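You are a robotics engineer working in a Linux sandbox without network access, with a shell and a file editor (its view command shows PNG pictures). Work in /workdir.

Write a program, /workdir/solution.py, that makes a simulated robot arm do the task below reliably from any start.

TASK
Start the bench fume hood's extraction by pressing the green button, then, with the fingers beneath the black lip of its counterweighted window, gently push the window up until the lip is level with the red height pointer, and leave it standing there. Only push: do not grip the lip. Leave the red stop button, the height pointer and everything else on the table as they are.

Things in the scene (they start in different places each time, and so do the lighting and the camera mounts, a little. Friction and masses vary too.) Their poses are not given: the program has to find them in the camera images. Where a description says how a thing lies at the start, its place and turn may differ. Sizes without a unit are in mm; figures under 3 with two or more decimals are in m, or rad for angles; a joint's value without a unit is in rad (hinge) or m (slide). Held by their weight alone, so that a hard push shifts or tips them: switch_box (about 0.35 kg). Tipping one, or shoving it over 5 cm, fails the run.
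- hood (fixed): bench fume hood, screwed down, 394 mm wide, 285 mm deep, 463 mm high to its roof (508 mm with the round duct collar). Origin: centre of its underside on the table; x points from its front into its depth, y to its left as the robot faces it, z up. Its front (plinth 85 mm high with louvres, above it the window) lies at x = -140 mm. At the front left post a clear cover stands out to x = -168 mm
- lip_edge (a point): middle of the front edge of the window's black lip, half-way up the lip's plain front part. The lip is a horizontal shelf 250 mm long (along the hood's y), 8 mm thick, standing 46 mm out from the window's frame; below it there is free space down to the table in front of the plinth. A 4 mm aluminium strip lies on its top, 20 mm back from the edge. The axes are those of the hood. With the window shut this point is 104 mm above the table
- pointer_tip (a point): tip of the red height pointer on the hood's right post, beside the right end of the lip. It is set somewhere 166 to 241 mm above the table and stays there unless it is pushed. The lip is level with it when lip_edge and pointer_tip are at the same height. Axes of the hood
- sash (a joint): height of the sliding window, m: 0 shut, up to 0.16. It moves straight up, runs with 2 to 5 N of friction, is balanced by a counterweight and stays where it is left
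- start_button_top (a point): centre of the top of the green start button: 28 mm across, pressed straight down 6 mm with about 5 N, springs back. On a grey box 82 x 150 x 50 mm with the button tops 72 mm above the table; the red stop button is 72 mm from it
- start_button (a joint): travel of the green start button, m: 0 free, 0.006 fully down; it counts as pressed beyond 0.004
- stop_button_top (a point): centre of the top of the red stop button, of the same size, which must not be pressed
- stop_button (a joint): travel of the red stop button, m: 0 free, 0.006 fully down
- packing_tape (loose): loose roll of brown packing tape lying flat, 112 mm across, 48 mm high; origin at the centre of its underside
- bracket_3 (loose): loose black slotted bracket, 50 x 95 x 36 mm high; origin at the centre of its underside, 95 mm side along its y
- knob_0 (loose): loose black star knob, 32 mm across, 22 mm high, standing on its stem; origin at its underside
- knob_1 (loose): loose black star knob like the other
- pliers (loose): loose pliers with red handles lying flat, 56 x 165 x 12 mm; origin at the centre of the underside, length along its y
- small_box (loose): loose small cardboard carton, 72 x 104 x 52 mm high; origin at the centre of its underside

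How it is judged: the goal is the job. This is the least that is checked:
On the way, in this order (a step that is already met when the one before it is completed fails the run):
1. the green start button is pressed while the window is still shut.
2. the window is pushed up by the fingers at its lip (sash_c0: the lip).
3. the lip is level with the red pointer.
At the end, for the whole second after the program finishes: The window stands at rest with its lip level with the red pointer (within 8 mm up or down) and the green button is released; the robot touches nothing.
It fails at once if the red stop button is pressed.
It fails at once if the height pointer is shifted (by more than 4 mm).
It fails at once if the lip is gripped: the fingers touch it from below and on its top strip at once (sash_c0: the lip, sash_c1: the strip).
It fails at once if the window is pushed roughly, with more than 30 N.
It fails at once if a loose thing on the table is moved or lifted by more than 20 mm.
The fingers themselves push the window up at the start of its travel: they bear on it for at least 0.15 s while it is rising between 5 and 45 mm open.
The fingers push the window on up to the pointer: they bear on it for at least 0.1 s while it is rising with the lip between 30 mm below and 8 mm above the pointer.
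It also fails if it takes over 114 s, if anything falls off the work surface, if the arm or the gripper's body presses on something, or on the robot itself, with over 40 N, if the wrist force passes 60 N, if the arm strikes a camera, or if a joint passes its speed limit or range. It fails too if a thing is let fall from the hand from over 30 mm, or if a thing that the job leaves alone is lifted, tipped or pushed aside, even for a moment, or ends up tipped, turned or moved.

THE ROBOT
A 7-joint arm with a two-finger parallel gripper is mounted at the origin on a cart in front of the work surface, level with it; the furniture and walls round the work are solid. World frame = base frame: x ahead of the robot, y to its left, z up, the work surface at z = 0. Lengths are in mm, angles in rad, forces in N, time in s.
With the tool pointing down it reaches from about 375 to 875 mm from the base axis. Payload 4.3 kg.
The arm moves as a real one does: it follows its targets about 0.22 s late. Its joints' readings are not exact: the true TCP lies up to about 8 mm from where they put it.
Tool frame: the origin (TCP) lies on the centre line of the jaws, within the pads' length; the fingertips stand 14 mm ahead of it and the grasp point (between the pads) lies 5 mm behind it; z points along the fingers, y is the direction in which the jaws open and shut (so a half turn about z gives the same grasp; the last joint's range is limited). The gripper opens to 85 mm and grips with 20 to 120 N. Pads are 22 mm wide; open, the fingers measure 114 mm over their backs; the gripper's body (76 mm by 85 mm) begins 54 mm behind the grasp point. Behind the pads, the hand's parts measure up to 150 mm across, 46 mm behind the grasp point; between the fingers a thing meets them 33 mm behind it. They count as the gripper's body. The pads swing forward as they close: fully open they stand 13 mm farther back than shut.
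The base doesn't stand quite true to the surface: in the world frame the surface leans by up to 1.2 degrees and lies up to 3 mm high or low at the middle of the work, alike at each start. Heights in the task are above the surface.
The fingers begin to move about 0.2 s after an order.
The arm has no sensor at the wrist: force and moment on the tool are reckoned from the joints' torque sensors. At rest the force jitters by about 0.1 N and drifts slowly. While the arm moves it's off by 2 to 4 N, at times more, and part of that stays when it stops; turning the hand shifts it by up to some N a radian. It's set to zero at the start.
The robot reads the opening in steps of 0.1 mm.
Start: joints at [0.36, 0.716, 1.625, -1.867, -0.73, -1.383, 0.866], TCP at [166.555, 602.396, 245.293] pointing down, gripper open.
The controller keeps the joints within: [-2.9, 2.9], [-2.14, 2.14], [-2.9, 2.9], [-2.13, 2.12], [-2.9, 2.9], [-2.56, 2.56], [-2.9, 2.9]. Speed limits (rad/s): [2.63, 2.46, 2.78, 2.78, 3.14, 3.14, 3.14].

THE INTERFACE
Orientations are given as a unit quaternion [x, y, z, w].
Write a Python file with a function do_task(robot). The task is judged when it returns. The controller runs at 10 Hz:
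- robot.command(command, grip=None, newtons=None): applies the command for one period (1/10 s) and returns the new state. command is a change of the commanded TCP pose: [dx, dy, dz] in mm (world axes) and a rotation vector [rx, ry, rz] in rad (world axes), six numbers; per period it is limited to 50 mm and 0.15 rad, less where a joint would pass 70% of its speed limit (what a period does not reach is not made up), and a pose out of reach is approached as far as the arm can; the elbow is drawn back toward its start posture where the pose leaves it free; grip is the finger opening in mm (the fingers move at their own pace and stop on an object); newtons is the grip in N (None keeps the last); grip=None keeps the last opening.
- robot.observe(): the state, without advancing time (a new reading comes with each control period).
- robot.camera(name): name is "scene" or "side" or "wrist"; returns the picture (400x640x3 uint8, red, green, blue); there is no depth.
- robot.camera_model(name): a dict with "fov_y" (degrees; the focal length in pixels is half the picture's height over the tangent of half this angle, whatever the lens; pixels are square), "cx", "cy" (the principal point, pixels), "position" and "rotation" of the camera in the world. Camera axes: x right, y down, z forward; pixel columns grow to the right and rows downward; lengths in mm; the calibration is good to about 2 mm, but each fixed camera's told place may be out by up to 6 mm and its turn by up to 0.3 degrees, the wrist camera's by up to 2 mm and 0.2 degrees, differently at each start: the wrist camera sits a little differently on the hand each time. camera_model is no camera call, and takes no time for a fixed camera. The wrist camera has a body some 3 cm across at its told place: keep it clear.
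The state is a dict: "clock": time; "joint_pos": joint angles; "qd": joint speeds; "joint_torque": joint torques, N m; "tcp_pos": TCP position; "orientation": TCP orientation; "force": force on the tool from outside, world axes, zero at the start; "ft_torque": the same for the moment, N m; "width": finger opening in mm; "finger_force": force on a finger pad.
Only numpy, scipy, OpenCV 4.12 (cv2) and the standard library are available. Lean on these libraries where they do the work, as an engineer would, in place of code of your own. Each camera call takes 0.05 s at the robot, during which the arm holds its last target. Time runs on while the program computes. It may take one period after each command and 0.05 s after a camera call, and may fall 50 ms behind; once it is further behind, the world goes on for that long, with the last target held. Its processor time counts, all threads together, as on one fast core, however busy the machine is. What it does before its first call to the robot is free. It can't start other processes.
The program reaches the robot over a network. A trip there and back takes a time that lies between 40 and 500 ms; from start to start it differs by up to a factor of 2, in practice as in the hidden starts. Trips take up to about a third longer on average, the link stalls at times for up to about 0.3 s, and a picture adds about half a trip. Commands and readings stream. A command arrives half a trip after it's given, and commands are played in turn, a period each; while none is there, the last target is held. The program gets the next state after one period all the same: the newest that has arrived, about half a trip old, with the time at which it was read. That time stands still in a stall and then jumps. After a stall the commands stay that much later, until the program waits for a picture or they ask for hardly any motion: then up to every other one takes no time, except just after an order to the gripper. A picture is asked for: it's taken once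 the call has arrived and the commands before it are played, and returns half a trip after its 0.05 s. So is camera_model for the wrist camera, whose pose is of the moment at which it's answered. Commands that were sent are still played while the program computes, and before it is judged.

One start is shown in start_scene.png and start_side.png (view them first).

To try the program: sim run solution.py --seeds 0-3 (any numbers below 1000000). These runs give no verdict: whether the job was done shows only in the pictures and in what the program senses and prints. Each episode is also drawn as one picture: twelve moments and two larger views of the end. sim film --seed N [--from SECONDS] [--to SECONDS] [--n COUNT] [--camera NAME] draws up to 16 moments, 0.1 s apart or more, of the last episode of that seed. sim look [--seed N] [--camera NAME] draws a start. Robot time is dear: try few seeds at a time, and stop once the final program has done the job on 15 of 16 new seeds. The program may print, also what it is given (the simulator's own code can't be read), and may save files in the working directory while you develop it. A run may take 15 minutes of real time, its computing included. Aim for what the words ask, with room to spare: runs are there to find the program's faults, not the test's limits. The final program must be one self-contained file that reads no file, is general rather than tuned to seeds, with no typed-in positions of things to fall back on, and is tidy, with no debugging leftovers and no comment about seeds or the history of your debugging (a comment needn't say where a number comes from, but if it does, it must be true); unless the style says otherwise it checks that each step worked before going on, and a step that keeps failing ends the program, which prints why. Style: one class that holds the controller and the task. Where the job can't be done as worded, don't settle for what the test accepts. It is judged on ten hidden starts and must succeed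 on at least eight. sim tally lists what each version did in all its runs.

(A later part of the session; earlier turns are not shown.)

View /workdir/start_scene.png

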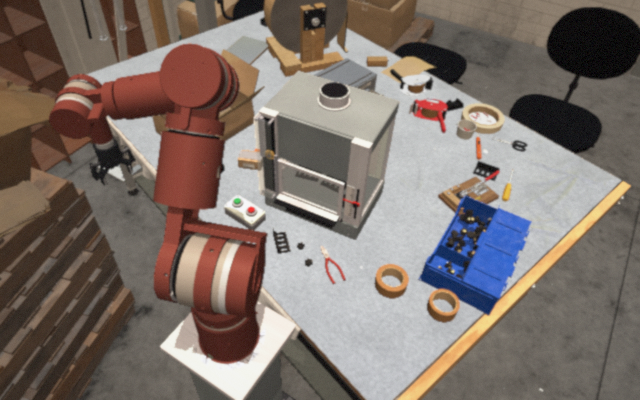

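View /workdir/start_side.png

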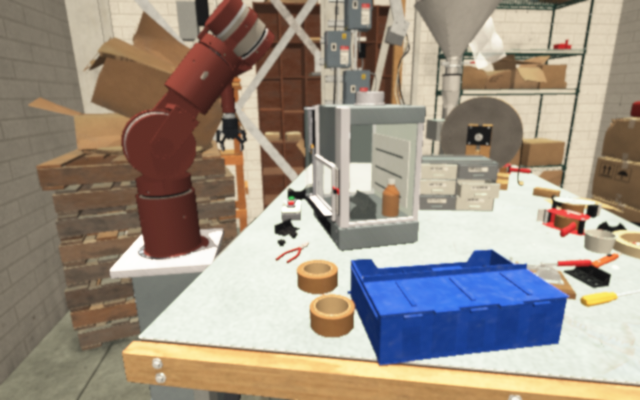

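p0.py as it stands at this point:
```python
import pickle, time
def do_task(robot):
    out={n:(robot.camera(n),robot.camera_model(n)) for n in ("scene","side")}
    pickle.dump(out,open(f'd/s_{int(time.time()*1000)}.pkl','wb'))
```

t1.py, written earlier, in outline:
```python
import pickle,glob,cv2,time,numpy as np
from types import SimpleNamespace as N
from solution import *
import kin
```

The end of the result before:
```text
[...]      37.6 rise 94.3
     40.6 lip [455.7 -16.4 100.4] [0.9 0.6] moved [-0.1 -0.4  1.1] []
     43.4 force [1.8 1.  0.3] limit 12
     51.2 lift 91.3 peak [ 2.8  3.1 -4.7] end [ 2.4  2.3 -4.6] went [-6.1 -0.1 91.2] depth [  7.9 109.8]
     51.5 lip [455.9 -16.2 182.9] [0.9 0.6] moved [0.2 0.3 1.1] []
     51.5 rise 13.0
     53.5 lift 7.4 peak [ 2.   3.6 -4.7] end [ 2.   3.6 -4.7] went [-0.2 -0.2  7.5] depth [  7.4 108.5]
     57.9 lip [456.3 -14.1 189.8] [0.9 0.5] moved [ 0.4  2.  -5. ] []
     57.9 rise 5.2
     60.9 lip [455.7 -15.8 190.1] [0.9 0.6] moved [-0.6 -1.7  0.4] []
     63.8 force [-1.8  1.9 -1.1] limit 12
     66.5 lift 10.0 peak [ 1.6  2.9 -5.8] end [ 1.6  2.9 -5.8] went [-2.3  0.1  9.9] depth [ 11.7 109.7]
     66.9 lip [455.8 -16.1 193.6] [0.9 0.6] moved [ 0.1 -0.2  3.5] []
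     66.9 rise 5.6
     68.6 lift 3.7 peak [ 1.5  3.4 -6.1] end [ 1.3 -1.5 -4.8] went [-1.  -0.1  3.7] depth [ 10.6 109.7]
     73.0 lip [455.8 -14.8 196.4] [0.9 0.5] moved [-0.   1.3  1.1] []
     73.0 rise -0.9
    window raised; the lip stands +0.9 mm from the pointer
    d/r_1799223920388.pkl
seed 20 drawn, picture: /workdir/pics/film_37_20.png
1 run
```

```bash
cd /workdir; sim run solution.py --seeds 100-103
```

```text
seed 100: ran (64.08 s, 0.28 s of it while the program computed)
  peaks (forces smoothed over 0.04 s; joint_speed as a share of its limit): {'wrist_N': 14.89, 'joint_speed': 0.46}
  printed:
    green button pressed
    window raised; the lip stands -1.6 mm from the pointer
seed 101: ran (67.25 s, 0.27 s of it while the program computed)
  peaks (forces smoothed over 0.04 s; joint_speed as a share of its limit): {'wrist_N': 12.01, 'joint_speed': 0.46}
  printed:
    green button pressed
    window raised; the lip stands -1.6 mm from the pointer
seed 102: ran (62.26 s, 0.35 s of it while the program computed)
  peaks (forces smoothed over 0.04 s; joint_speed as a share of its limit): {'wrist_N': 12.43, 'joint_speed': 0.46}
  printed:
    green button pressed
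    window raised; the lip stands -0.9 mm from the pointer
seed 103: ran (43.33 s, 0.14 s of it while the program computed)
  peaks (forces smoothed over 0.04 s; joint_speed as a share of its limit): {'wrist_N': 13.97, 'joint_speed': 0.68}
  printed:
    green button pressed
    stopped: the arm cannot reach [361. -68. 244.]
seed 100 drawn, picture: /workdir/pics/film_41_100.png
seed 101 drawn, picture: /workdir/pics/film_41_101.png
seed 102 drawn, picture: /workdir/pics/film_41_102.png
seed 103 drawn, picture: /workdir/pics/film_41_103.png
4 run
```

View /workdir/pics/film_41_103.png

View /workdir/pics/film_41_100.png

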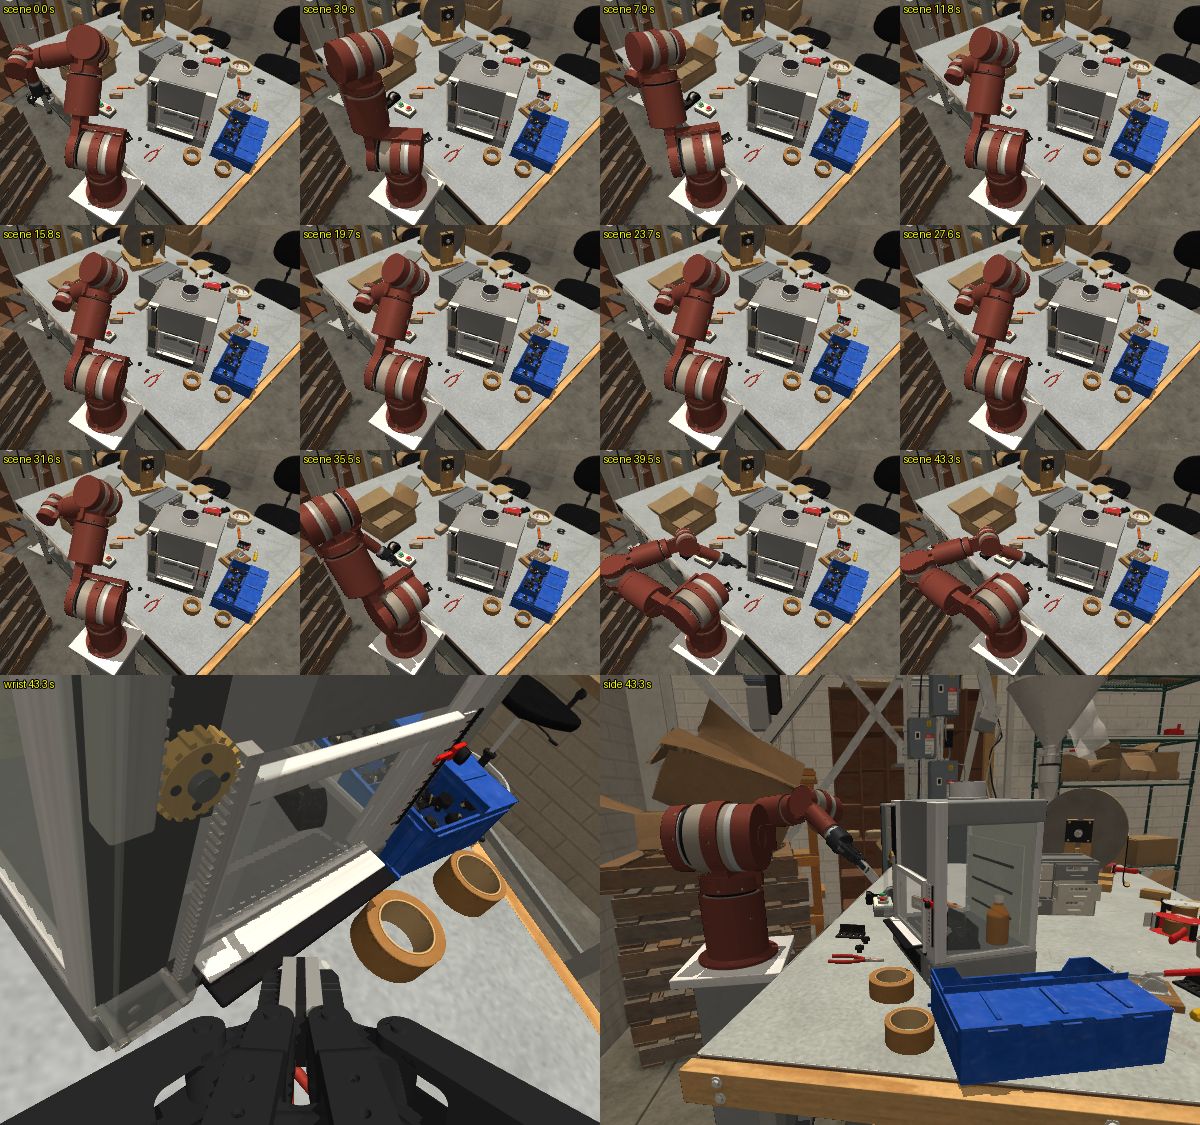

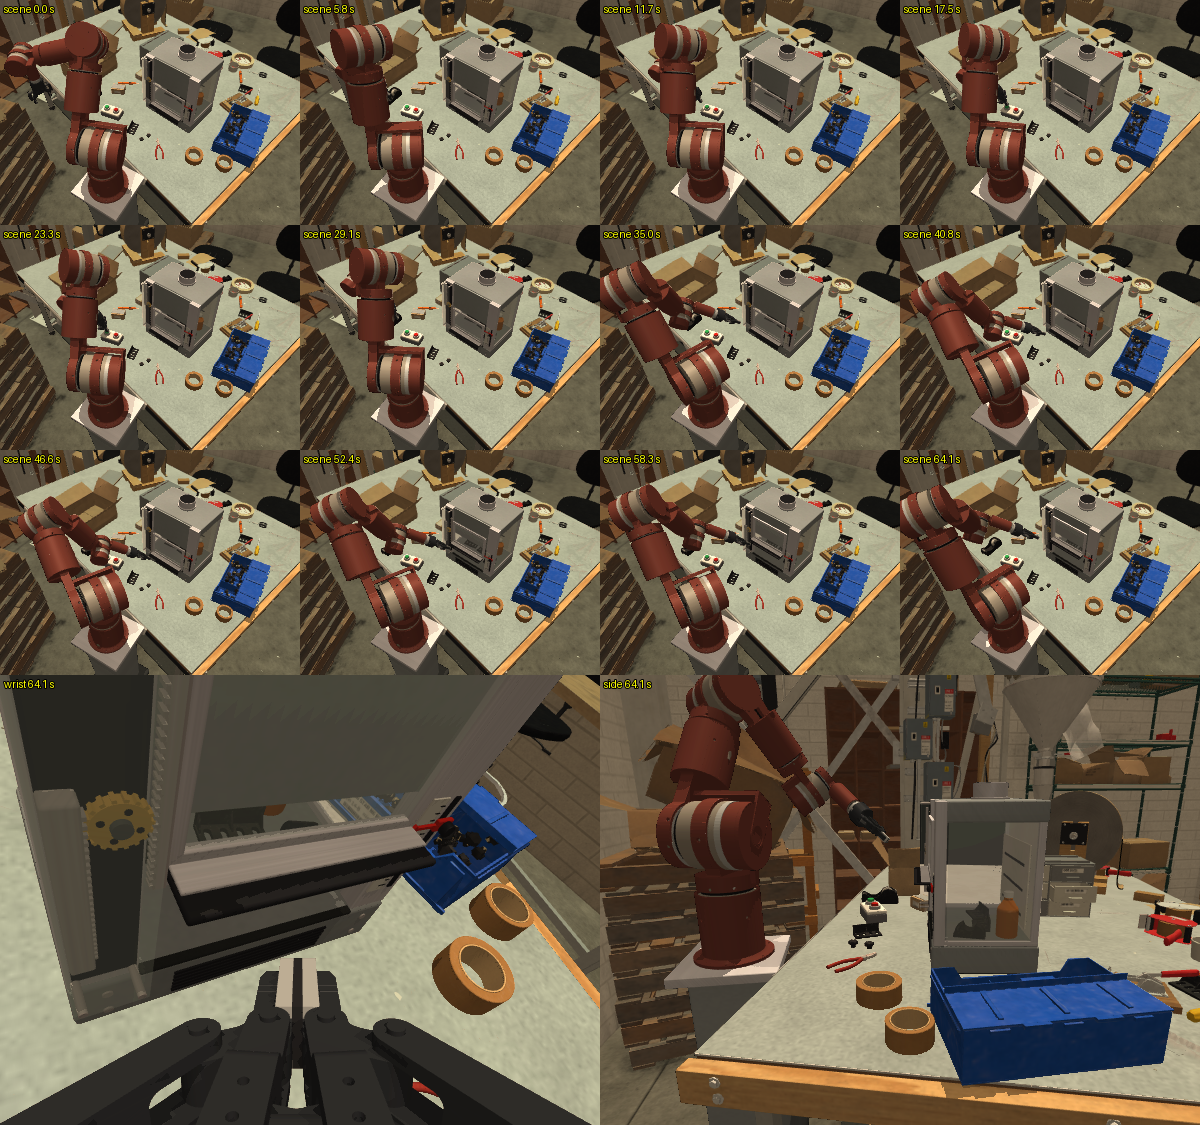

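```bash
cd /workdir; mkdir -p d/old; mv d/s_* d/old/; sim run p0.py --seeds 103 | grep -c ran; sim run p0.py --seeds 200-246 | grep -c ran; cat > t3.py <<'E'
from t1 import *
import sys
I=[];Ls=[]
for f in sorted(glob.glob('d/s_*')):
    v=V(*pickle.load(open(f,'rb'))['scene'])
    try:l=T.find_lip(v,np.array([600,0,104,0,0.]),200,np.radians(24))
    except RuntimeError:print('none');l=np.array([600,0,104,0,0.])
    b=T.find_button(v);print(l[:2].round(),np.degrees(l[3]).round(),None if b is None else (b[:2].round(),T.to_lip(l,b)[:2].round()));Ls.append(l)
    im=v.image.copy();cv2.polylines(im,[(T.project(v,T.from_lip(l,[(0,-125,4),(0,125,4),(20,125,4),(20,-125,4)]))*8).astype('i4')],True,(0,255,0),1,cv2.LINE_AA,3);I.append(im[120:300,200:430])
cv2.imwrite('m.png',np.vstack([np.hstack(I[i:i+8]) for i in range(0,48,8)])[:,:,::-1])
E
python3 t3.py
```

View /workdir/m.png

```text
1
47
[ 463. -185.] 8.0 (array([482., 400.]), array([100., 576.]))
[ 424. -138.] 4.0 (array([464., 401.]), array([ 78., 534.]))
[530. -19.] -6.0 (array([400., 345.]), array([-167.,  348.]))
[512.  16.] -8.0 (array([538., 309.]), array([-16., 293.]))
[578.  54.] 2.0 None
[486.  28.] -6.0 (array([505., 363.]), array([-16., 336.]))
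none
[600.   0.] 0.0 (array([ 482., -298.]), array([-118., -298.]))
[498. -45.] -8.0 (array([593., 300.]), array([ 46., 355.]))
none
[600.   0.] 0.0 (array([371., 324.]), array([-229.,  324.]))
[507.  90.] -10.0 (array([479., 404.]), array([-83., 303.]))
[538. -94.] 2.0 (array([446., 327.]), array([-78., 424.]))
[456. -75.] 4.0 (array([533., 315.]), array([104., 384.]))
none
[600.   0.] 0.0 (array([ 465., -349.]), array([-135., -349.]))
[511. -35.] 6.0 (array([ 341., -339.]), array([-201., -284.]))
[548. -54.] -2.0 (array([498., 287.]), array([-62., 340.]))
[433. -65.] 10.0 (array([ 420., -295.]), array([ -53., -224.]))
[ 545. -140.] 8.0 (array([ 432., -346.]), array([-140., -188.]))
[565. -87.] 2.0 (array([ 384., -289.]), array([-188., -195.]))
[527.  71.] 4.0 (array([ 453., -328.]), array([-101., -393.]))
[581.  -9.] 4.0 (array([481., 362.]), array([-74., 378.]))
[512.   1.] 12.0 (array([380., 277.]), array([-72., 298.]))
[544.  -3.] 10.0 (array([396., 285.]), array([-96., 309.]))
[ 517. -131.] 4.0 (array([ 403., -275.]), array([-124., -135.]))
[520. -71.] 8.0 (array([482., 290.]), array([ 12., 363.]))
[ 482. -117.] -4.0 (array([511., 360.]), array([ -4., 478.]))
[483. -35.] -6.0 (array([ 394., -303.]), array([ -60., -276.]))
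[450. 110.] -8.0 (array([468., 411.]), array([-24., 301.]))
[572.  -9.] 8.0 (array([ 320., -301.]), array([-290., -254.]))
[460.   6.] -2.0 (array([374., 340.]), array([-98., 331.]))
none
[600.   0.] 0.0 (array([ 393., -330.]), array([-207., -330.]))
[490. -42.] -4.0 None
[505.  48.] 12.0 (array([ 522., -181.]), array([ -31., -228.]))
[552.  60.] -2.0 (array([471., 358.]), array([-91., 296.]))
[481.   6.] -4.0 None
[504.  49.] -2.0 (array([514., 355.]), array([  0., 306.]))
[507.  23.] -6.0 (array([431., 346.]), array([-109.,  313.]))
none
[600.   0.] 0.0 (array([ 504., -241.]), array([ -96., -241.]))
[529.  -3.] 6.0 (array([ 535., -280.]), array([ -23., -275.]))
[468. -21.] 8.0 None
[444. -46.] 2.0 None
[492.  71.] -2.0 (array([423., 343.]), array([-79., 269.]))
[448.   9.] -2.0 (array([508., 398.]), array([ 46., 391.]))
none
[600.   0.] 0.0 (array([ 352., -303.]), array([-248., -303.]))
[520.  49.] -8.0 None
[482. -69.] 10.0 (array([517., 372.]), array([111., 428.]))
none
[600.   0.] 0.0 (array([ 470., -241.]), array([-130., -241.]))
[526. -82.] -8.0 (array([ 393., -252.]), array([-108., -186.]))
[547.   1.] 6.0 (array([489., 396.]), array([-16., 399.]))
```

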